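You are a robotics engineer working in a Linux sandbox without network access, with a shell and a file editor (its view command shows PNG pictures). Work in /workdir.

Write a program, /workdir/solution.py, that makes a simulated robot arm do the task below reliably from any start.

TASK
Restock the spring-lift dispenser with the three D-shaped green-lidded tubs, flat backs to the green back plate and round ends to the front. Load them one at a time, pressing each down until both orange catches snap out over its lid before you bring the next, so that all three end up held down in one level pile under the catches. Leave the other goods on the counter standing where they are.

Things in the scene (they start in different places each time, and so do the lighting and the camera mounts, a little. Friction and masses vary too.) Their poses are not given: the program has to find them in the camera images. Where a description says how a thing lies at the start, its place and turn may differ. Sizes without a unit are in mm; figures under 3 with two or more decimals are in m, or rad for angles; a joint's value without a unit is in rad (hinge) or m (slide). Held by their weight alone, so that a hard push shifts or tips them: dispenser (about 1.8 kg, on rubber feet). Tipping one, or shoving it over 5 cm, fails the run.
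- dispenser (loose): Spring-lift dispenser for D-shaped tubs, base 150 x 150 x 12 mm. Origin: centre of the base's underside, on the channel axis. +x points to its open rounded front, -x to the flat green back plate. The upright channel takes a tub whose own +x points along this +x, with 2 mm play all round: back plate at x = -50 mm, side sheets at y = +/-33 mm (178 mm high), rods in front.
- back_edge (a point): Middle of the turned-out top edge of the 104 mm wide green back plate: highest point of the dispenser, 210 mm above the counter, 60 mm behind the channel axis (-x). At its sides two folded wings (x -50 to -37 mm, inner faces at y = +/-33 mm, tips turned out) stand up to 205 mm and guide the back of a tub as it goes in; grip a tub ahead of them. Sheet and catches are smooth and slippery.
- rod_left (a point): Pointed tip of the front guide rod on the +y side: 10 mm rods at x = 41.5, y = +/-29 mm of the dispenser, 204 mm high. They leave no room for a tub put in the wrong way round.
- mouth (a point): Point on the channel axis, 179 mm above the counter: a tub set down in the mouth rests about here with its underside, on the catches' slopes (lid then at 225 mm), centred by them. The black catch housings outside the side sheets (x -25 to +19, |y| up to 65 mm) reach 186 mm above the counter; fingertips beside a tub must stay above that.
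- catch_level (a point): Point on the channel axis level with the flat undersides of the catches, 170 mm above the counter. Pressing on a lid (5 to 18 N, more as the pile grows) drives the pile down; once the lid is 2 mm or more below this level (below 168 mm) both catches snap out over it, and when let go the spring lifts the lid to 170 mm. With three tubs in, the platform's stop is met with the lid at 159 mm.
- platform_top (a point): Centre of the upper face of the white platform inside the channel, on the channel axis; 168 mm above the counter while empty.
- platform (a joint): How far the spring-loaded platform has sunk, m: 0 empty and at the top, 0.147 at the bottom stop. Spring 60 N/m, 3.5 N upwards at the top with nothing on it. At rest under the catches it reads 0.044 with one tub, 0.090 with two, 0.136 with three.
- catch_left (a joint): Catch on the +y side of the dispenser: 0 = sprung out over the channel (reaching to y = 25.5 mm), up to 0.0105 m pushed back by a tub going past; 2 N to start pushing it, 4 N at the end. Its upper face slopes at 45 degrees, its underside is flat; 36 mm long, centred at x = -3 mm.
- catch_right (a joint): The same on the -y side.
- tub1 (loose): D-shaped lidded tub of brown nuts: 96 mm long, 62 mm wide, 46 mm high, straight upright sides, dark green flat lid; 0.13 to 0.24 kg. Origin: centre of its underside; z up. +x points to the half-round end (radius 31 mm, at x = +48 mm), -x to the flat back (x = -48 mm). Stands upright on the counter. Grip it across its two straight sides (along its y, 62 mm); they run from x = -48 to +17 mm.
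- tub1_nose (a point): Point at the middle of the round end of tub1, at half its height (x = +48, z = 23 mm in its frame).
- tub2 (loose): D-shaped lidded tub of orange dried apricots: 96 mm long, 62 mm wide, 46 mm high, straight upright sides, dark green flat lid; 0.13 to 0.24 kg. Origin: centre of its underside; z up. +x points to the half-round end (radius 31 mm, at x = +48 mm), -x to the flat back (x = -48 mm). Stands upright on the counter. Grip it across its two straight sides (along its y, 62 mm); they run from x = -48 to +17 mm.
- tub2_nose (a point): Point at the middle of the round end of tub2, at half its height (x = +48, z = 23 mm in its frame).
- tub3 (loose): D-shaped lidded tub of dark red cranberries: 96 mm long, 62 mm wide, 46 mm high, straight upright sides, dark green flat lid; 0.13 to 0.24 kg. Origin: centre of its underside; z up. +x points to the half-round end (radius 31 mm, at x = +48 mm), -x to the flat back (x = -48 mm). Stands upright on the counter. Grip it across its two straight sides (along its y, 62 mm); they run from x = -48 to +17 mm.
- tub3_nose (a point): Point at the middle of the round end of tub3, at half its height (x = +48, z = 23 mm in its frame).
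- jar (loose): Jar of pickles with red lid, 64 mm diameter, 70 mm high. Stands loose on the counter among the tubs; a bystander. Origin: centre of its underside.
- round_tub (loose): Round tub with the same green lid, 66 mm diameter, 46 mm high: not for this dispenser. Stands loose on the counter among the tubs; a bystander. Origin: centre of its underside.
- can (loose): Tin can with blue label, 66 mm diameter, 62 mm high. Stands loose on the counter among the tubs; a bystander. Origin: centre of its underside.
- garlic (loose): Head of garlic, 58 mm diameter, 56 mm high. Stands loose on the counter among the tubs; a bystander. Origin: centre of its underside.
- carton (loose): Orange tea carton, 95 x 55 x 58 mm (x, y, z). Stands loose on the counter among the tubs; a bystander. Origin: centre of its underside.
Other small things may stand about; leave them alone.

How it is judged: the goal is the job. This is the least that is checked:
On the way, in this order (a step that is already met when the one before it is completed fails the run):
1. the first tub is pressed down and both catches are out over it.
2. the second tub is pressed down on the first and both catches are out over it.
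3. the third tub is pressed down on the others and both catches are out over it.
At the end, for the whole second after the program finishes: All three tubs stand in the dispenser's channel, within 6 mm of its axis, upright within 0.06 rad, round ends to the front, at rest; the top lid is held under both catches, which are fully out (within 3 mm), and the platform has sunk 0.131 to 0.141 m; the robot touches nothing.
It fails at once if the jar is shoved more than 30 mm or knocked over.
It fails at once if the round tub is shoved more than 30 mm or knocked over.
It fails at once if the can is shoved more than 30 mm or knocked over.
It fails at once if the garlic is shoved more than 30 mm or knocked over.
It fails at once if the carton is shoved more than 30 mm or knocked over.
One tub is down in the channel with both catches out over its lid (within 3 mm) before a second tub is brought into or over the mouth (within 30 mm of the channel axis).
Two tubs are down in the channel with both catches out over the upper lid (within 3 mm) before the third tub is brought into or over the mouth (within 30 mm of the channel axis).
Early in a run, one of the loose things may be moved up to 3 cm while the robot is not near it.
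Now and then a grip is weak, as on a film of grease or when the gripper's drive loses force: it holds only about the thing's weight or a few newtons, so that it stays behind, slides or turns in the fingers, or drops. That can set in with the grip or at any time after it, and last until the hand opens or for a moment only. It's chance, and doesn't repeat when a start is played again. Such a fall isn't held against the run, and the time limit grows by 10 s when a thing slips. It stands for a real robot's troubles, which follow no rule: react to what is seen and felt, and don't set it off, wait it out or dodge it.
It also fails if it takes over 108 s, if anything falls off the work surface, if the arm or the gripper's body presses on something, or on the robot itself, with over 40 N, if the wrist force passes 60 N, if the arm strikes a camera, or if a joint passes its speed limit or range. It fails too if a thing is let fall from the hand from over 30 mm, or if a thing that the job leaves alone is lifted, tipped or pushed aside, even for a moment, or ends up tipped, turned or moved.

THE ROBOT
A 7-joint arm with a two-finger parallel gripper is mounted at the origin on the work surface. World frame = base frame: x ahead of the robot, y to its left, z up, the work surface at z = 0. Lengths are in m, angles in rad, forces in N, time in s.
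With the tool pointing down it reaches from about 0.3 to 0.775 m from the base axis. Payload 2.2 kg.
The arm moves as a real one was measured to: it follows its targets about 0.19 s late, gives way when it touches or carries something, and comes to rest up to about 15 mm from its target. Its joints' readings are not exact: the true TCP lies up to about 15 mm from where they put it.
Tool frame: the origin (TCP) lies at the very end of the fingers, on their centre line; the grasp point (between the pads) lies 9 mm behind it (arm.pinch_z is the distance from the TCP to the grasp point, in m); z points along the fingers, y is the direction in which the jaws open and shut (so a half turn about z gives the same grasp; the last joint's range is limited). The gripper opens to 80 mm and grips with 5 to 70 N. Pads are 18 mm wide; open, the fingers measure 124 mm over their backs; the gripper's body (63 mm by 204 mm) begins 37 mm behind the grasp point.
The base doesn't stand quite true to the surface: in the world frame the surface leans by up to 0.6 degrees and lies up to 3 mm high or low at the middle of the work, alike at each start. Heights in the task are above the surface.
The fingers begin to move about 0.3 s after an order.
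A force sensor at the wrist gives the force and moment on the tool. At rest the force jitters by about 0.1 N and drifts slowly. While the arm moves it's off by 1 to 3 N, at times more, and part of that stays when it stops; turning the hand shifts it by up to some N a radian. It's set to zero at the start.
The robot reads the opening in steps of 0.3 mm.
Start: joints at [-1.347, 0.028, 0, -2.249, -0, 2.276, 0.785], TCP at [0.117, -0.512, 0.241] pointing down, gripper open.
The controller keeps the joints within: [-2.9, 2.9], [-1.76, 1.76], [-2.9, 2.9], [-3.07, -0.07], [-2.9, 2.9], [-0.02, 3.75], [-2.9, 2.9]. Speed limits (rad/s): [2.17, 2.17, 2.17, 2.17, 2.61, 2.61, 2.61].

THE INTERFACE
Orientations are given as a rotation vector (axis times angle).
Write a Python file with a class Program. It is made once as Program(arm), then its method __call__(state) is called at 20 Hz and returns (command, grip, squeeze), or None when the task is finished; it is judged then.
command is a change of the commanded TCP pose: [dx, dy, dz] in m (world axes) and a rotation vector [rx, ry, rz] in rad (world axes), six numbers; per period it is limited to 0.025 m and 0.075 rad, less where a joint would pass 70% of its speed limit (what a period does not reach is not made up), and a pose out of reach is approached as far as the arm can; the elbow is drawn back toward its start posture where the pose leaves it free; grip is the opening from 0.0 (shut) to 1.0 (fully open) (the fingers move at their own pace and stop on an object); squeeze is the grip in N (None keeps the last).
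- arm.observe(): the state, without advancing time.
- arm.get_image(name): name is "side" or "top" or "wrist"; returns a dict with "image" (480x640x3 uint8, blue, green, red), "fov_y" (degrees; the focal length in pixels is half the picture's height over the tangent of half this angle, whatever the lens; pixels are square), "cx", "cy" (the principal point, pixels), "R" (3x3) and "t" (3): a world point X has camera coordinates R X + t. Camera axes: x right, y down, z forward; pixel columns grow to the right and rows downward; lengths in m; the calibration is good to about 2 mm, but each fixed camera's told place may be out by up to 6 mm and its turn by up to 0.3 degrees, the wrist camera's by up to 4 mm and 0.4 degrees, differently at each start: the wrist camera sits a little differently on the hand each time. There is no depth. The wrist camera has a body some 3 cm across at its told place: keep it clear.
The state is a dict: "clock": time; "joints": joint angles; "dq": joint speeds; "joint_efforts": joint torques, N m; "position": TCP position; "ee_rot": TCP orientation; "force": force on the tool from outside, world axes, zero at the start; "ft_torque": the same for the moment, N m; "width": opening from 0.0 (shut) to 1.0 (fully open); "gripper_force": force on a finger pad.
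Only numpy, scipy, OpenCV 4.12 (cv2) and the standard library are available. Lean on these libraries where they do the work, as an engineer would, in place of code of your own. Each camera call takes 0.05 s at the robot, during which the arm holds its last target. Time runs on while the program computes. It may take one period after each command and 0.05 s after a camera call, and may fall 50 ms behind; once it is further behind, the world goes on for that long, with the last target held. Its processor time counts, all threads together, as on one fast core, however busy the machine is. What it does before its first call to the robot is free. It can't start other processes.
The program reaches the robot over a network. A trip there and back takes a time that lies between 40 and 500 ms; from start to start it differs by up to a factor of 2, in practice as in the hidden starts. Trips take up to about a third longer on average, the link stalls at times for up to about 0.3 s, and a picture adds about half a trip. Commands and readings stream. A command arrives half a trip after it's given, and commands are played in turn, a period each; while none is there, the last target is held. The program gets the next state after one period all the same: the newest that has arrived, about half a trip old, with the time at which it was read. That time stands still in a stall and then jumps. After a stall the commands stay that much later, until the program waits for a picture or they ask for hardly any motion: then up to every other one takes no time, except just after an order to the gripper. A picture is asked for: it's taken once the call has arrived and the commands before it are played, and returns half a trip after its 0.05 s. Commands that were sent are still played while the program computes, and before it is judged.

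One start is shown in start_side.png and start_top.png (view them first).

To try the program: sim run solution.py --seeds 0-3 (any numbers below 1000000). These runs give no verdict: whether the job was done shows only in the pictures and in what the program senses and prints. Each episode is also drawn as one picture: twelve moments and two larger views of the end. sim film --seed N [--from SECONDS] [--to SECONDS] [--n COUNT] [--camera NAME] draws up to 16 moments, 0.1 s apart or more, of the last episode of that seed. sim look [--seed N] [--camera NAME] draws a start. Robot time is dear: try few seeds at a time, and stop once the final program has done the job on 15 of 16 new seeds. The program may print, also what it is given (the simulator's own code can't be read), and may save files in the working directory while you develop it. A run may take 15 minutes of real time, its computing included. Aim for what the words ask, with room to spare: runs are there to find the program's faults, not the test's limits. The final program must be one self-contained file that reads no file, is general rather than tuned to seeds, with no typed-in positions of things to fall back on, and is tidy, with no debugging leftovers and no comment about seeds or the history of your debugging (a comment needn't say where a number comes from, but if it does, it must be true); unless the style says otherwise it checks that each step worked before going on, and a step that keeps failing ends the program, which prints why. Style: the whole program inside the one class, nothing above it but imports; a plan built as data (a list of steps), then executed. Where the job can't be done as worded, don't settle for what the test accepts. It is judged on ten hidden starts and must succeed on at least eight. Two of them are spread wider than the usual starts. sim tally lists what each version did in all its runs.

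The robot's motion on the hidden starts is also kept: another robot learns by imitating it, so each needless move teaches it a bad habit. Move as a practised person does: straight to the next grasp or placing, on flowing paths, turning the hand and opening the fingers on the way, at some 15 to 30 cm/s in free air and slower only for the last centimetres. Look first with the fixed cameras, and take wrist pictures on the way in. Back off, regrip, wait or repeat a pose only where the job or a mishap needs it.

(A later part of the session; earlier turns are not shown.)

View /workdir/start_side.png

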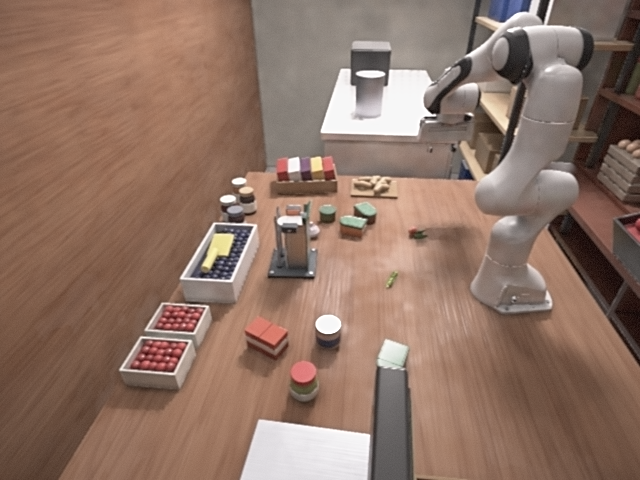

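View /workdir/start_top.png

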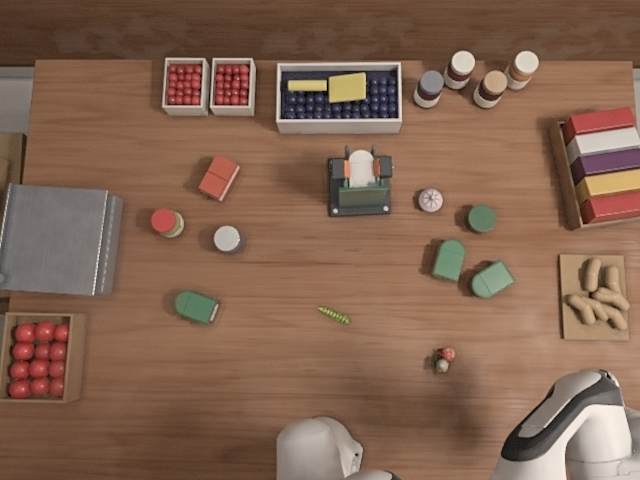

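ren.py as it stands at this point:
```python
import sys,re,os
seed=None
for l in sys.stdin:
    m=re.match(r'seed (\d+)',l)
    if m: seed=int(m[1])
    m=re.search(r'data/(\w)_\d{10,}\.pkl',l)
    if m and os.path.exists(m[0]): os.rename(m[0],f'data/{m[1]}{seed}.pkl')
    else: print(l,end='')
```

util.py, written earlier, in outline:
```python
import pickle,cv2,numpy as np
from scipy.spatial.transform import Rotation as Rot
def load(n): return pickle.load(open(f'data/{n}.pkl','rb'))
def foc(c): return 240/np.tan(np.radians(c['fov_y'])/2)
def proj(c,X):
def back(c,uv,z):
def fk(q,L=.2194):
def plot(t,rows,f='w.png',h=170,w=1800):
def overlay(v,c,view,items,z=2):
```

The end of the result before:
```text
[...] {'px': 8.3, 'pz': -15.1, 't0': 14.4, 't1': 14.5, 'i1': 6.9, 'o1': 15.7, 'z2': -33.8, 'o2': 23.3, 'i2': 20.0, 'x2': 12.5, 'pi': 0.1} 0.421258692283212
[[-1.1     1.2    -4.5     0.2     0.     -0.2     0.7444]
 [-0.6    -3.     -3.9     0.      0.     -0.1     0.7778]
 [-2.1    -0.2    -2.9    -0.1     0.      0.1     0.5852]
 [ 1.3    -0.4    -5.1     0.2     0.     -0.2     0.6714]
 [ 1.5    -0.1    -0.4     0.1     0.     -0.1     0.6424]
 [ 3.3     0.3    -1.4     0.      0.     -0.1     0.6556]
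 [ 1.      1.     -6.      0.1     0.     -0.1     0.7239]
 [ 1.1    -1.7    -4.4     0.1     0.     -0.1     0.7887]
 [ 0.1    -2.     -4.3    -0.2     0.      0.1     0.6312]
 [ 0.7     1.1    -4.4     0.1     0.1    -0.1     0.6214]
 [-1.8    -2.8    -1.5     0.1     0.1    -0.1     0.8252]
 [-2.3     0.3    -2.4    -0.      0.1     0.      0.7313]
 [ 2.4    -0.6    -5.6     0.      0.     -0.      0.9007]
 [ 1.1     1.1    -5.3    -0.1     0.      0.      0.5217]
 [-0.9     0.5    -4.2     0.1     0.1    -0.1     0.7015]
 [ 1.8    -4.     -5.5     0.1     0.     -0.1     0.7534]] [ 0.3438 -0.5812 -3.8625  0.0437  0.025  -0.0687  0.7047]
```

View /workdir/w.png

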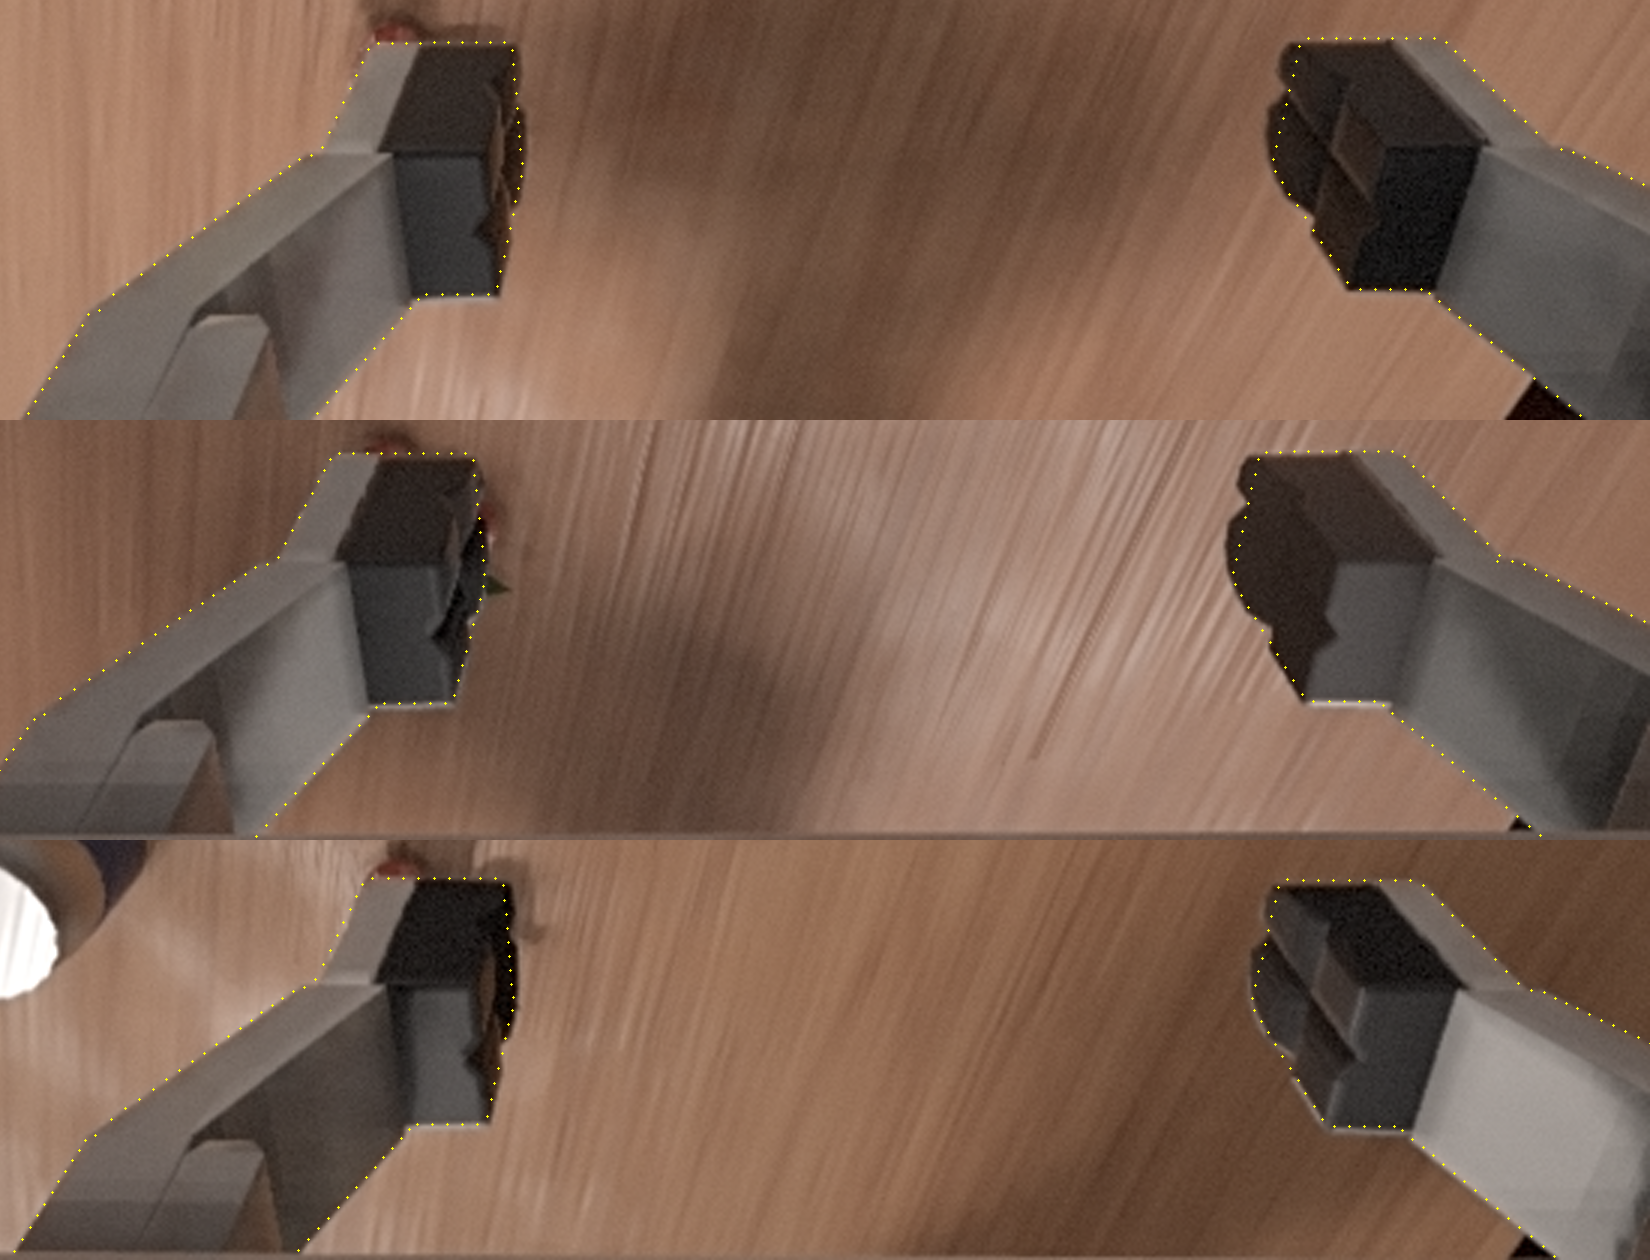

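```bash
cd /workdir; cat > head.txt <<'E'
from itertools import product
from types import SimpleNamespace

import cv2
import numpy as np
from scipy.optimize import least_squares
from scipy.signal import convolve
from scipy.spatial.transform import Rotation


class Program:
    """Restocks the spring-lift dispenser with the three D-shaped tubs.

    The top camera finds the things roughly; the wrist camera, calibrated on the fingers,
    finds them exactly on the way in. Each tub is set down in the mouth and then pressed
    under the catches with the shut fingers.

    A "pose" is a 4x4 matrix. A "hand" is [x, y, z, lean x, lean y, heading] of the
    downward tool, its heading unwrapped as the last joint sees it. A model is a list of
    convex solids (corners, redness), ordered from the bottom up. Steps and motions are
    generators that yield once a period, and raise RuntimeError when a check fails.
    """

    PERIOD = 0.05
    TRIES = 4
    FAST, TURN_RATE = 0.28, 1.15
    WRIST_RANGE = (-2.02, 3.59)        # heading less bearing that the last joint allows
    SQUEEZE = 40.0
    FULL_OPENING, OPENING = 0.080, 0.074

    TUB_WIDTH, TUB_HEIGHT = 0.062, 0.046
    BALANCE_X = -0.003                 # a tub's centroid, and the middle of the catches
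    MOUTH_Z, PRESSED_Z = 0.179, 0.163
    GUIDES_Z = 0.213                   # clears the dispenser's plate, wings and rods

    # Redness of the surfaces; edges next to a VAGUE one are not used.
    GREEN, GREY, BROWNISH, WOOD, ORANGE, VAGUE = -0.17, 0.0, 0.11, 0.15, 0.24, np.nan

    def __init__(self, arm):
        self.arm = arm
        self.tub_model = [(self.d_prism((0, 39)), self.WOOD), (self.d_prism((39, 46)), self.GREEN)]
        self.dispenser_model = self.dispenser_solids()
        self.opening = self.FULL_OPENING
        self.picture_times = []
        self.mount = None              # wrist camera in the tool frame, as told
        self.mount_error = np.eye(4)   # told camera coordinates to true ones
        self.dispenser = None
        self.tubs = []                 # poses of the tubs still on the counter
        self.goods = None              # points on top of the other things
        self.source = None             # where the tub in work was picked up
        self.held = None               # its pose in the tool frame

        self.plan = [dict(name="survey the counter", do=self.survey, mend=None, back=0)]
        for number in (1, 2, 3):
            self.plan += [
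                dict(name=f"pick up tub {number}", do=self.pick, mend=self.start_over, back=0),
                dict(name=f"carry tub {number}", do=self.carry, mend=self.start_over, back=1),
                dict(name=f"seat tub {number}", do=self.seat, mend=self.start_over, back=2),
                dict(name=f"press tub {number}", do=self.press, mend=None, back=0),
            ]
        self.job = self.execute()

    def __call__(self, state):
        self.state = state
        command = next(self.job, None)
        if command is None:
            return None
        return command, self.opening / self.FULL_OPENING, self.SQUEEZE

    def execute(self):
        """Run the plan. After a failed step, mend matters and go `back` that many steps."""
        self.wanted = self.sent = self.hand()
        self.trim = np.zeros(6)
        self.history = [np.r_[self.state["clock"], self.wanted]]
        failures = [0] * len(self.plan)
        index, mend = 0, None
        while index < len(self.plan):
            step = self.plan[index]
            try:
                if mend:
                    yield from mend()
                yield from step["do"]()
                index, mend = index + 1, None
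            except RuntimeError as trouble:
                failures[index] += 1
                if failures[index] == self.TRIES:
                    print(f"Giving up, cannot {step['name']}: {trouble}.")
                    return
                print(f"Could not {step['name']}: {trouble}. Trying again.")
                index, mend = index - step["back"], step["mend"]
        print("All three tubs are held under the catches.")

    # --------------------------------------------------------------- steps

    def survey(self):
        """Calibrate the wrist camera, and find everything with the top camera."""
        self.calibrate_wrist_camera()
        view = self.look("top")
        self.dispenser = self.spot_dispenser(view)
        self.hide(view, self.dispenser, self.dispenser_model)
        self.tubs = self.spot_tubs(view)
        if len(self.tubs) != 3:
            raise RuntimeError(f"{len(self.tubs)} tubs are in sight, not 3")
        self.goods = self.spot_goods(view)
        yield self.servo(self.wanted)

    def pick(self):
        """Go to the handiest tub, look at it on the way down, and grip it."""
        def effort(tub):
            return self.choose_grasp(tub).cost + np.linalg.norm(tub[:2, 3] - self.wanted[:2])

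        self.tubs.sort(key=effort)
        grasp = self.choose_grasp(self.tubs[0])
        self.opening = grasp.opening
        above = self.hand_for(self.level(self.tubs[0]) @ grasp.pose) + self.rise(0.07)
        yield from self.glide(self.route(self.wanted, above, self.GUIDES_Z + 0.03))

        self.tubs[0] = tub = self.locate_tub(self.look("wrist"), self.tubs[0])
        goal = self.aim(tub, grasp.pose)
        over_lid = goal + self.rise(self.TUB_HEIGHT - grasp.pose[2, 3] + 0.008)
        yield from self.glide([(over_lid + self.rise(0.02), 0.12), (over_lid, 0.08)], blend=0.3)
        yield from self.settle(0.002, 0.02)
        yield from self.glide([(goal, 0.06)], blend=0.25, watch=self.force_guard(8))
        yield from self.settle(0.002, 0.003)

        yield from self.grip()
        self.source = self.tubs.pop(0)
        self.held = np.linalg.inv(grasp.pose)

    def carry(self):
        """Bring the tub to just short of the mouth, where the camera sees past it."""
        over_mouth = self.level(self.dispenser) @ self.frame((0, 0, self.GUIDES_Z + 0.04))
        goal = self.hand_for(over_mouth @ np.linalg.inv(self.held) @ self.frame((-0.045, 0, 0)))
        lifted = self.wanted + self.rise(0.105)
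        yield from self.glide([(lifted, 0.22)] + self.route(lifted, goal, goal[2]),
                              watch=self.check_grip)
        view = self.look("wrist")
        self.check_grip()
        self.held = self.locate_held_tub(view)
        self.hide(view, view.tool @ self.held, self.tub_model)
        self.dispenser = self.locate_dispenser(view, 0.045)

    def seat(self):
        """Lower the tub between the guides onto the catches' slopes and let go."""
        in_mouth = self.frame((0, 0, self.MOUTH_Z + 0.001))
        goal = self.aim(self.dispenser, in_mouth @ np.linalg.inv(self.held))
        entry = goal + self.rise(self.GUIDES_Z - self.MOUTH_Z)
        yield from self.glide([(entry + self.rise(0.016), 0.15), (entry, 0.06)],
                              blend=0.35, watch=self.check_grip)
        yield from self.settle(0.0015, 0.01)
        yield from self.glide([(goal, 0.04)], blend=0.3)
        yield from self.settle(0.004, 0.0015)
        yield from self.release()

        self.pressing = self.frame((self.BALANCE_X, 0, 0)) @ self.tool_down(self.held[0, 0] < 0)
        over_lid = self.frame((0, 0, self.MOUTH_Z + self.TUB_HEIGHT + 0.012)) @ self.pressing
        yield from self.glide([(self.aim(self.dispenser, over_lid), 0.15)], blend=0.3)
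        self.opening = 0.0
        yield self.servo(self.wanted)
        self.check_seated(self.look("wrist"))

    def press(self):
        """Push the lid below the catches with the shut fingers, lift off, and check."""
        self.opening = 0.0
        yield from self.wait(lambda: self.gap() < 0.04, 2.0)
        bottom = self.aim(self.dispenser, self.frame((0, 0, self.PRESSED_Z)) @ self.pressing)
        guard = self.force_guard(32)
        yield from self.glide([(bottom, 0.06)], blend=0.3, watch=guard)
        yield from self.wait(lambda: guard() or self.hand()[2] < bottom[2] + 0.002, 4.0)
        self.trim[2] = 0
        yield from self.glide([(bottom + self.rise(0.012), 0.05), (bottom + self.rise(0.085), 0.2)],
                              blend=0.3)
        self.check_latched(self.look("wrist"))

    def start_over(self):
        raise RuntimeError("no recovery")
        yield

    # ------------------------------------------------------------- gripper

    def gap(self):
        return self.state["width"] * self.FULL_OPENING

    def holding(self):
        return abs(self.gap() - self.TUB_WIDTH) < 0.004

    def check_grip(self):
        if not self.holding():
            raise RuntimeError("the tub is not between the fingers")

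    def grip(self):
        self.opening = 0.0
        yield from self.wait(lambda: self.gap() < self.TUB_WIDTH + 0.001, 1.5)
        self.check_grip()

    def release(self):
        self.opening = self.OPENING
        if not (yield from self.wait(lambda: self.gap() > self.TUB_WIDTH + 0.003, 2.5)):
            raise RuntimeError("the fingers did not open")

    def choose_grasp(self, tub):
        """The tool pose on a tub, and the opening, that leave most room to its neighbours."""
        things = [self.goods]
        things += [self.apply(other, self.rim(self.tub_model[1][0])) for other in self.tubs
                   if other is not tub]
        things += [self.apply(self.level(self.dispenser), self.rim(corners))
                   for corners, _ in self.dispenser_model]
        things = self.apply(np.linalg.inv(self.level(tub)), np.vstack(things))
        things = things[np.hypot(*things[:, :2].T) < 0.17]

        def crowding(low, high, room):
            """How far the things, taken as upright columns, cut into the room round a box."""
            beside = np.linalg.norm(things[:, :2] - np.clip(things[:, :2], low[:2], high), axis=1)
            return np.minimum(1 - beside / room, 1 - (low[2] - things[:, 2]) / 0.008).max(initial=0)

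        grasps = []
        for reverse, shift, height, opening in product(
                (False, True), (0, -0.009, 0.009, -0.018), (0.020, 0.026, 0.032), (self.OPENING, 0.070)):
            x, y = self.BALANCE_X + shift, opening / 2
            camera = x + (-0.077 if reverse else 0.077)
            pose = self.frame((x, 0, height)) @ self.tool_down(reverse)
            cost = 3 * reverse + 30 * abs(shift) + 10 * height - 40 * opening
            cost += 5 * crowding((x - 0.009, -y - 0.015, height), (x + 0.009, y + 0.015), 0.012)
            cost += 3 * crowding((x - 0.011, -y - 0.023, height + 0.028), (x + 0.011, y + 0.023), 0.012)
            for room, weight in ((0.04, 1), (0.01, 5)):
                cost += weight * crowding((x - 0.032, -0.102, height + 0.046), (x + 0.032, 0.102), room)
            cost += 8 * crowding((camera - 0.02, -0.04, height + 0.07), (camera + 0.02, 0.04), 0.012)
            for thing in (tub, self.dispenser):
                cost += 50 * (not self.wrist_allows(self.hand_for(thing @ pose)))
            grasps.append(SimpleNamespace(cost=cost, pose=pose, opening=opening))
        return min(grasps, key=lambda grasp: grasp.cost)

    # -------------------------------------------------------------- motion

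    def hand(self):
        """The hand as the joints read."""
        joints = self.state["joints"]
        pose = self.frame(self.state["position"], self.state["ee_rot"])
        return self.hand_for(pose, joints[0] + joints[2] - joints[6] + np.pi / 4)

    def hand_for(self, pose, near=None):
        """The hand for a tool pose, its heading nearest to `near` or to the wrist's middle."""
        if near is None:
            near = np.arctan2(pose[1, 3], pose[0, 3]) + np.mean(self.WRIST_RANGE)
        *lean, heading = Rotation.from_matrix(pose[:3, :3] * [1, -1, -1]).as_euler("XYZ")
        return np.r_[pose[:3, 3], lean, self.wrap(heading, near)]

    def wrist_allows(self, hand):
        return self.WRIST_RANGE[0] < hand[5] - np.arctan2(hand[1], hand[0]) < self.WRIST_RANGE[1]

    @staticmethod
    def rise(height):
        return np.array([0, 0, height, 0, 0, 0])

    def aim(self, thing, tool):
        """The hand that puts the tool at a pose on an upright thing just seen from the wrist.

        The thing's apparent lean is an error in the hand's own, so it turns the hand
        but does not slant the way down."""
        goal = self.hand_for(thing @ tool, self.wanted[5])
        goal[:2] += thing[:2, 2] * (self.seen_from - goal[2])
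        return goal

    def route(self, start, goal, clear_height):
        """Waypoints straight to a goal, bowed round the robot's base and over the dispenser."""
        share = np.linspace(0, 1, 25)
        hands = start + share[:, None] * (goal - start)
        radius = np.hypot(hands[:, 0], hands[:, 1])
        hands[:, :2] *= np.maximum(1, min(0.38, radius[0], radius[-1]) / radius)[:, None]
        close = share[np.linalg.norm(hands[:, :2] - self.dispenser[:2, 3], axis=1) < 0.19]
        if len(close):
            hands[:, 2] = np.interp(share, (-1e-6, close[0], close[-1], 1 + 1e-6),
                                    (start[2], clear_height, clear_height, goal[2]))
        return [(hand, self.FAST) for hand in (*hands, goal)]

    def glide(self, waypoints, blend=0.55, watch=None):
        """Pass through (hand, speed) waypoints, corners and ends rounded over `blend` s."""
        hands = np.array([self.wanted] + [hand for hand, _ in waypoints])
        legs = np.diff(hands, axis=0)
        spans = np.maximum(np.linalg.norm(legs[:, :3], axis=1) / [speed for _, speed in waypoints],
                           np.linalg.norm(legs[:, 3:], axis=1) / self.TURN_RATE)
        times = np.r_[0, np.cumsum(spans + 1e-6)]
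        ticks = np.arange(0, times[-1] + self.PERIOD, self.PERIOD)
        moves = np.diff([np.interp(ticks, times, column) for column in hands.T]).T
        window = np.hanning(round(blend / self.PERIOD) + 2)[1:-1, None]
        for hand in hands[0] + np.cumsum(convolve(moves, window / window.sum()), axis=0):
            if watch:
                watch()
            yield self.servo(hand)

    def wait(self, done, limit):
        """Hold the hand until `done()` or for `limit` s; returns whether it came true."""
        for _ in range(round(limit / self.PERIOD)):
            if done():
                return True
            yield self.servo(self.wanted)
        return False

    def settle(self, sideways, vertical):
        def arrived():
            miss = self.hand() - self.wanted
            return np.hypot(*miss[:2]) < sideways and abs(miss[2]) < vertical

        return (yield from self.wait(arrived, 2.5))

    def force_guard(self, limit):
        """A watch that trips when the upward force has grown by `limit`."""
        before = self.state["force"][2]

        def watch():
            if self.state["force"][2] - before > limit:
                raise RuntimeError("something is in the way")

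        return watch

    def servo(self, wanted):
        """One period's command. The arm sticks and sags, so its target is trimmed: it leads
        in the direction of travel, and takes up what the delayed readings still miss."""
        move = wanted - self.wanted
        for axes, lead in ((slice(0, 2), 0.003), (slice(2, 3), 0.001), (slice(5, 6), 0.012)):
            distance = np.linalg.norm(move[axes])
            if distance > 1e-7:
                along = move[axes] / distance
                self.trim[axes] *= np.exp(-distance / (30 * lead))
                self.trim[axes] += along * (lead - self.trim[axes] @ along) * min(1, distance / (2 * lead))

        clock = self.state["clock"]
        due, *columns = np.array(self.history[-40:]).T
        before, expected, after = np.transpose(
            [np.interp(clock + np.array([-0.15, 0, 0.1]), due, column) for column in columns])
        speed = np.abs(after - before) / 0.25
        speed[:2] = np.hypot(*speed[:2])
        trust = 1 / (1 + (speed / [0.02, 0.02, 0.015, 0.1, 0.1, 0.1]) ** 2)
        lag = 0.22 + np.median(self.picture_times) / 1.5
        if clock + lag > due[-1]:
            self.trim += 0.65 * self.PERIOD / lag * trust * (expected - self.hand())
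            self.history.append(np.r_[clock + lag, wanted])
        most = np.array([0.018, 0.018, 0.035, 0.05, 0.05, 0.05])
        self.trim = np.clip(self.trim, -most, most)

        target = wanted + self.trim
        turn = Rotation.from_euler("XYZ", target[3:]) * Rotation.from_euler("XYZ", self.sent[3:]).inv()
        command = np.r_[target[:3] - self.sent[:3], turn.as_rotvec()]
        self.wanted, self.sent = wanted, target
        return command

    # ------------------------------------------------------ finding things

    def look(self, camera):
        asked = self.arm.observe()["clock"]
        shot = self.arm.get_image(camera)
        self.state = self.arm.observe()
        self.picture_times.append(self.state["clock"] - asked)
        view = self.develop(shot)
        if camera == "wrist" and self.mount is not None:
            view.tool = np.linalg.inv(self.mount @ view.to_camera)
            view.to_camera = self.mount_error @ view.to_camera
            self.seen_from = view.tool[2, 3]
            self.hide(view, view.tool, self.finger_solids())
        return view

    def calibrate_wrist_camera(self):
        """Find how the camera really sits on the hand from where it sees the fingers."""
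        self.mount = None
        view = self.look("wrist")
        camera = np.linalg.inv(view.to_camera)
        tool = view.to_camera @ self.frame(self.state["position"], self.state["ee_rot"])
        fingers = [(self.apply(tool, corners), colour) for corners, colour in self.finger_solids()]
        rough = self.search(view, camera, fingers, 0.006, 0.001, [0])
        found, support = self.fit(view, rough, fingers, [0.003] * 3 + [0.002] * 3, (8, 6, 4, 3))
        if support < 0.35:
            raise RuntimeError("the wrist camera does not show the fingers")
        self.mount, self.mount_error = np.linalg.inv(tool), view.to_camera @ found

    def peaks(self, view, score, least, apart, height):
        """Upright poses, within the arm's reach, at the peaks of a score over the picture."""
        poses = []
        while True:
            _, best, _, pixel = cv2.minMaxLoc(score)
            if best < least:
                return poses
            cv2.circle(score, pixel, apart, 0, -1)
            x, y, _ = self.on_plane(view, np.array([pixel]), height)[0]
            if 0.25 < np.hypot(x, y) < 0.85:
                poses.append(self.frame((x, y, 0)))

    def spot_dispenser(self, view):
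        """Try the model wherever the top picture has grey and green close together."""
        grey, green = (cv2.GaussianBlur(np.float32(mask), (0, 0), 14)
                       for mask in (np.abs(view.redness) < 0.04, view.redness < -0.04))
        fits = []
        for place in self.peaks(view, grey * np.sqrt(green), 0.03, 45, 0.12)[:3]:
            rough = self.search(view, place, self.dispenser_model, 0.056, 0.008,
                                np.radians(np.arange(0, 360, 12)))
            rough = self.search(view, rough, self.dispenser_model, 0.009, 0.003, (-0.1, -0.05, 0, 0.05, 0.1))
            pose, support = self.fit(view, rough, self.dispenser_model,
                                     [0.01, 0.01, 0.001, 0.003, 0.003, 0.1], (3, 2))
            if support > 0.55:
                return pose
        raise RuntimeError("the dispenser is not in sight")

    def spot_tubs(self, view):
        """The upright tubs among the green patches of the top picture."""
        green = np.uint8(view.redness < -0.025) & view.clear
        tubs = []
        for place in self.peaks(view, cv2.GaussianBlur(np.float32(green), (0, 0), 8), 0.6, 24, self.TUB_HEIGHT):
            rough = self.search(view, place, self.tub_model[1:], 0.012, 0.004,
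                                np.radians(np.arange(0, 360, 12)))
            pose, support = self.fit(view, rough, self.tub_model[1:],
                                     [0.01, 0.01, 0.001, 0.003, 0.003, 0.2], (3, 2))
            if support > 0.75:
                tubs.append(pose)
        return tubs

    def spot_goods(self, view):
        """Points on the red, grey and green tops of the other goods, at the height of
        the tallest thing of that colour."""
        for tub in self.tubs:
            self.hide(view, tub, self.tub_model)
        wood = np.median(view.redness)
        points = []
        for low, high, height in ((wood + 0.09, 1, 0.070), (-0.04, 0.06, 0.062), (-1, -0.04, 0.046)):
            mask = np.uint8((view.redness > low) & (view.redness <= high)) & view.clear
            mask = cv2.morphologyEx(mask, cv2.MORPH_OPEN, cv2.getStructuringElement(cv2.MORPH_ELLIPSE, (9, 9)))
            border = mask - cv2.erode(mask, None)
            points.append(self.on_plane(view, np.argwhere(border)[:, ::-1], height))
        return np.vstack(points)

    def locate_tub(self, view, guess):
        """The pose of a tub that stands within a few centimetres of the guess."""
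        rough = self.search(view, guess, self.tub_model[1:], 0.05, 0.005, np.linspace(-0.6, 0.6, 9))
        pose, support = self.fit(view, rough, self.tub_model,
                                 [0.01, 0.01, 0.01, 0.02, 0.02, 0.2], (16, 8, 4, 3))
        if support < 0.6:
            raise RuntimeError("the tub is not where it was")
        return pose

    def locate_held_tub(self, view):
        """The tub's pose in the tool frame."""
        pose, support = self.fit(view, view.tool @ self.held, self.tub_model,
                                 [0.004, 0.001, 0.004, 0.005, 0.03, 0.005], (20, 10, 5, 3))
        if support < 0.4:
            raise RuntimeError("the tub sits askew in the fingers")
        return np.linalg.inv(view.tool) @ pose

    def locate_dispenser(self, view, reach):
        """Lock on to the parts round the mouth, then let the far-off base settle the lean."""
        upper = [(corners, colour if corners[:, 2].min() > 0.1 else self.VAGUE)
                 for corners, colour in self.dispenser_model]
        pose = self.search(view, self.dispenser, upper, reach, reach / 9, reach * np.linspace(-5, 5, 5))
        pose, _ = self.fit(view, pose, upper, [0.01, 0.01, 0.01, 0.002, 0.002, 0.1], (12, 6))
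        pose, support = self.fit(view, pose, self.dispenser_model,
                                 [0.01, 0.01, 0.01, 0.03, 0.03, 0.1], (12, 6, 3))
        if support < 0.45:
            raise RuntimeError("the dispenser is not where it was")
        return pose

    def check_seated(self, view):
        seated = self.dispenser @ self.frame((0, 0, self.MOUTH_Z))
        pose, support = self.fit(view, seated, self.tub_model,
                                 [0.004, 0.004, 0.004, 0.05, 0.05, 0.05], (16, 8, 4, 3))
        offset = np.linalg.inv(seated) @ pose
        if support < 0.4 or np.linalg.norm(offset[:3, 3]) > 0.009 or offset[2, 2] < np.cos(0.2):
            raise RuntimeError("the tub does not sit squarely in the mouth")

    def check_latched(self, view):
        """Both catches' tips must show orange, with the green lid between them."""
        self.dispenser = self.locate_dispenser(view, 0.012)

        def redness(y, z):
            strip = self.box(range(-15, 10, 3), [y], [z])
            return np.median(self.sample(view.redness, self.project(view, self.dispenser, strip)))

        if min(redness(28, 176), redness(-28, 176)) < self.BROWNISH or redness(0, 170) > self.BROWNISH / 2:
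            raise RuntimeError("the catches are not both out over the lid")

    # -------------------------------------------------------------- models

    def dispenser_solids(self):
        """The dispenser as its edges show in the pictures."""
        box, plate, housing, catch = self.box, (-51.6, 51.6), (-24.5, 18.7), (-21, 15.3)
        solids = [(box((-73.5, 73.5), (-73.5, 73.5), (2, 12)), self.GREY),     # base
                  (box((-51, -50), plate, (12, 168)), self.GREEN),             # back plate, lower part
                  (box((-50, 20), (-35, 35), (12, 168)), self.VAGUE),          # side sheets
                  (self.d_prism((164, 170)), self.VAGUE),                      # platform or top lid
                  (box((-28, 22), (-35, 35), [168]), self.GREY),               # its part by the catches
                  (box((-51, -50), plate, (168, 204)), self.GREEN)]            # back plate, upper part
        one_side = [(box(housing, (37.4, 64.7), (166, 186)), self.BROWNISH),
                    (np.r_[box(catch, [25.5], (170, 174.5)), box(catch, [37.4], (170, 185))], self.ORANGE),
                    (box(housing, (37.4, 64.7), [186]), self.GREY),
                    (box((37, 46), (24, 34), (12, 204)), self.VAGUE),          # rod
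                    (box((-50, -37), (33, 42), (178, 205)), self.VAGUE)]       # wing
        solids += [(corners * (1, side, 1), colour) for side in (1, -1) for corners, colour in one_side]
        lip = np.r_[box((-51, -50), plate, [204]), box([-59], plate, [213]), box([-61], plate, [211])]
        return solids + [(lip, self.GREEN)]

    def finger_solids(self):
        """The fingers at their present opening, in the tool frame."""
        box, pad, root = self.box, (-8.3, 8.3), (-12.4, 12.4)
        finger = [box(pad, (0, 14.4), (-3.5, -18.7)),
                  np.r_[box(pad, (6.9, 15.7), [-18.7]), box(root, (20, 23.3), [-37.4])],
                  box(root, (17, 23.3), (-37.4, -53))]
        return [((corners + (0, self.gap() / 2, 0)) * (1, side, 1), self.GREY)
                for side in (1, -1) for corners in finger]

    def level(self, pose):
        """The pose stood upright on the nominal counter."""
        return self.frame((*pose[:2, 3], 0), (0, 0, self.heading(pose)))

    @staticmethod
    def tool_down(reverse):
        """The tool pointing down a thing's z axis, its x along the thing's or against it."""
        return np.diag([-1.0, 1, -1, 1] if reverse else [1.0, -1, -1, 1])

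    @staticmethod
    def rim(corners):
        """Points round a solid's footprint, at the height of its top."""
        hull = cv2.convexHull(np.float32(corners[:, :2]))[:, 0]
        points = np.linspace(hull, np.roll(hull, 1, axis=0), 8, endpoint=False).reshape(-1, 2)
        return np.c_[points, np.full(len(points), corners[:, 2].max())]

E
(cat head.txt; sed -n '/-- geometry/,$p' vis.py) > solution.py
cat > tail.txt <<'E'

import pickle, time, sys
Base=Program
def show(p): return np.r_[p[:3,3]*1e3,Rotation.from_matrix(p[:3,:3]).as_euler('xyz',degrees=True)].round(1).tolist()
class Program(Base):
    def __init__(s,arm):
        Base.__init__(s,arm); s.log=[]; s.im=[]
    def develop(s,shot):
        v=Base.develop(s,shot)
        s.im.append(dict(shot,st=s.state,who=sys._getframe(2).f_code.co_name,mem={k:(list(x) if isinstance(x,list) else x) for k,x in vars(s).items() if k in('mount','mount_error','dispenser','tubs','held','goods','source','wanted')},fits=[]))
        return v
    def fit(s,view,pose,solids,*a,**k):
        p,sup=Base.fit(s,view,pose,solids,*a,**k)
        s.im[-1]['fits'].append((sys._getframe(1).f_code.co_name,p,solids,sup,view.to_camera,getattr(view,'tool',None))); return p,sup
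    def __call__(s,st):
        try: r=Base.__call__(s,st)
        except Exception:
            import traceback; print(traceback.format_exc()); r=None
        g=s.job;n=[]
        while g is not None and hasattr(g,'gi_code'): n.append(g.gi_code.co_name); g=g.gi_yieldfrom
        s.log.append(dict(s.state,hand=s.hand(),wanted=s.wanted.copy(),trim=s.trim.copy(),op=s.opening,ph='/'.join(n[1:]),c=None if r is None else r[0]))
        if r is None or st['clock']>104 and not hasattr(s,'saved'):
            s.saved=1
            f='data/r_%d.pkl'%time.time_ns(); print(f); pickle.dump((s.log,s.im),open(f,'wb'))
        return r
E
cat > go.sh <<'E'
cat solution.py tail.txt $2 > dev.py; sim run dev.py --seeds $1 | python3 ren.py
E
cat > a7.py <<'E'
from util import *
import time,sys
from solution import Program
class Arm:
    def __init__(s,d): s.d=d
    def observe(s): return s.d['state']
    def get_image(s,n): return s.d[n]
class P(Program):
    def fit(s,*a):
        r=Program.fit(s,*a); s.sup.append(round(float(r[1]),2)); return r
ims=[]
for i in range(16):
    d=load(f'p{i}');p=P(Arm(d));p.sup=[];t=time.process_time()
    p(d['state']);t=time.process_time()-t
    if p.goods is None: print(i,p.sup);continue
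    t1=time.process_time();G=[p.choose_grasp(x) for x in p.tubs]
    print(i,round(t,2),round(time.process_time()-t1,2),p.sup,p.dispenser[:2,3].round(2),round(p.heading(p.dispenser),2),[(round(float(g.cost),1),int(g.pose[0,0]),int(g.pose[0,3]*1e3),int(g.pose[2,3]*1e3),g.opening) for g in G])
    vw=p.develop(d['top']);im=overlay(p,d['top'],vw,[(p.dispenser,p.dispenser_model)]+[(x,p.tub_model) for x in p.tubs],1.5)
    for u in p.project(vw,np.eye(4),p.goods)*1.5: im[min(719,int(u[1])),min(959,int(u[0]))]=(255,255,0)
    ims.append(im[180:560,140:780])
grid(ims[:15],3)
E
OMP_NUM_THREADS=1 python3 a7.py
```

View /workdir/w.png

```text
0 0.31 0.04 [0.76, 0.61, 0.88, 0.94, 0.85, 0.65] [0.57 0.09] -0.28 [(-2.8, 1, -3, 20, 0.074), (-2.8, 1, -3, 20, 0.074), (-2.7, 1, -3, 26, 0.074)]
Could not survey the counter: 2 tubs are in sight, not 3. Trying again.
Could not survey the counter: 2 tubs are in sight, not 3. Trying again.
Could not survey the counter: 2 tubs are in sight, not 3. Trying again.
Giving up, cannot survey the counter: 2 tubs are in sight, not 3.
1 [0.79, 0.68, 0.76, 0.85, 0.71, 0.58, 0.79, 0.68, 0.76, 0.85, 0.71, 0.58, 0.79, 0.68, 0.76, 0.85, 0.71, 0.58, 0.79, 0.68, 0.76, 0.85, 0.71, 0.58]
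2 0.3 0.05 [0.62, 0.76, 0.82, 0.76, 0.87, 0.65] [ 0.5  -0.13] -0.23 [(-2.6, 1, -3, 32, 0.074), (-2.6, 1, -3, 32, 0.074), (0.2, -1, -3, 20, 0.074)]
Could not survey the counter: 1 tubs are in sight, not 3. Trying again.
Could not survey the counter: 1 tubs are in sight, not 3. Trying again.
Could not survey the counter: 1 tubs are in sight, not 3. Trying again.
Giving up, cannot survey the counter: 1 tubs are in sight, not 3.
3 [0.66, 0.69, 0.73, 0.73, 0.76, 0.65, 0.66, 0.69, 0.73, 0.73, 0.76, 0.65, 0.66, 0.69, 0.73, 0.73, 0.76, 0.65, 0.66, 0.69, 0.73, 0.73, 0.76, 0.65]
4 0.31 0.05 [0.56, 0.75, 1.0, 0.91, 0.77, 0.52] [0.58 0.09] -0.24 [(-2.8, 1, -3, 20, 0.074), (-2.7, 1, -3, 26, 0.074), (-2.7, 1, -3, 26, 0.074)]
5 0.31 0.05 [0.6, 0.79, 0.91, 0.76, 0.85, 0.62] [ 0.63 -0.01] -0.11 [(-2.6, 1, -3, 32, 0.074), (-2.7, 1, -3, 26, 0.074), (-2.8, 1, -3, 20, 0.074)]
6 0.61 0.05 [0.76, 0.15, 0.14, 0.64, 0.82, 0.85, 0.9, 0.59] [ 0.5  -0.02] -0.07 [(-2.8, 1, -3, 20, 0.074), (-0.0, 1, -20, 26, 0.07), (-2.8, 1, -3, 20, 0.074)]
Could not survey the counter: 2 tubs are in sight, not 3. Trying again.
Could not survey the counter: 2 tubs are in sight, not 3. Trying again.
Could not survey the counter: 2 tubs are in sight, not 3. Trying again.
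Giving up, cannot survey the counter: 2 tubs are in sight, not 3.
7 [0.72, 0.63, 0.76, 0.67, 0.88, 0.61, 0.72, 0.63, 0.76, 0.67, 0.88, 0.61, 0.72, 0.63, 0.76, 0.67, 0.88, 0.61, 0.72, 0.63, 0.76, 0.67, 0.88, 0.61]
8 0.31 0.06 [0.6, 0.73, 0.82, 0.94, 0.87, 0.61] [0.57 0.06] 0.16 [(2.3, 1, -3, 26, 0.074), (-2.8, 1, -3, 20, 0.074), (-2.8, 1, -3, 20, 0.074)]
Could not survey the counter: 2 tubs are in sight, not 3. Trying again.
Could not survey the counter: 2 tubs are in sight, not 3. Trying again.
Could not survey the counter: 2 tubs are in sight, not 3. Trying again.
Giving up, cannot survey the counter: 2 tubs are in sight, not 3.
9 [0.62, 0.69, 0.58, 0.76, 0.94, 0.61, 0.62, 0.69, 0.58, 0.76, 0.94, 0.61, 0.62, 0.69, 0.58, 0.76, 0.94, 0.61, 0.62, 0.69, 0.58, 0.76, 0.94, 0.61]
Could not survey the counter: 1 tubs are in sight, not 3. Trying again.
Could not survey the counter: 1 tubs are in sight, not 3. Trying again.
Could not survey the counter: 1 tubs are in sight, not 3. Trying again.
Giving up, cannot survey the counter: 1 tubs are in sight, not 3.
10 [0.8, 0.72, 0.7, 0.91, 0.73, 0.55, 0.8, 0.72, 0.7, 0.91, 0.73, 0.55, 0.8, 0.72, 0.7, 0.91, 0.73, 0.55, 0.8, 0.72, 0.7, 0.91, 0.73, 0.55]
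Could not survey the counter: 2 tubs are in sight, not 3. Trying again.
Could not survey the counter: 2 tubs are in sight, not 3. Trying again.
Could not survey the counter: 2 tubs are in sight, not 3. Trying again.
Giving up, cannot survey the counter: 2 tubs are in sight, not 3.
11 [0.7, 0.57, 0.88, 0.94, 0.74, 0.61, 0.7, 0.57, 0.88, 0.94, 0.74, 0.61, 0.7, 0.57, 0.88, 0.94, 0.74, 0.61, 0.7, 0.57, 0.88, 0.94, 0.74, 0.61]
Could not survey the counter: 2 tubs are in sight, not 3. Trying again.
Could not survey the counter: 2 tubs are in sight, not 3. Trying again.
Could not survey the counter: 2 tubs are in sight, not 3. Trying again.
Giving up, cannot survey the counter: 2 tubs are in sight, not 3.
12 [0.9, 0.7, 0.79, 0.71, 0.79, 0.58, 0.9, 0.7, 0.79, 0.71, 0.79, 0.58, 0.9, 0.7, 0.79, 0.71, 0.79, 0.58, 0.9, 0.7, 0.79, 0.71, 0.79, 0.58]
13 0.31 0.06 [0.54, 0.56, 0.76, 0.82, 0.76, 0.61] [ 0.64 -0.05] -0.13 [(-2.8, 1, -3, 20, 0.074), (-2.7, 1, -3, 26, 0.074), (-0.7, 1, -3, 26, 0.07)]
Could not survey the counter: 2 tubs are in sight, not 3. Trying again.
Could not survey the counter: 2 tubs are in sight, not 3. Trying again.
Could not survey the counter: 2 tubs are in sight, not 3. Trying again.
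Giving up, cannot survey the counter: 2 tubs are in sight, not 3.
14 [0.74, 0.59, 0.79, 0.74, 0.79, 0.64, 0.74, 0.59, 0.79, 0.74, 0.79, 0.64, 0.74, 0.59, 0.79, 0.74, 0.79, 0.64, 0.74, 0.59, 0.79, 0.74, 0.79, 0.64]
15 0.29 0.04 [0.79, 0.65, 0.82, 0.88, 0.85] [0.52 0.  ] -0.27 [(-2.8, 1, -3, 20, 0.074), (-2.7, 1, -3, 26, 0.074), (-2.6, 1, -3, 32, 0.074)]
```

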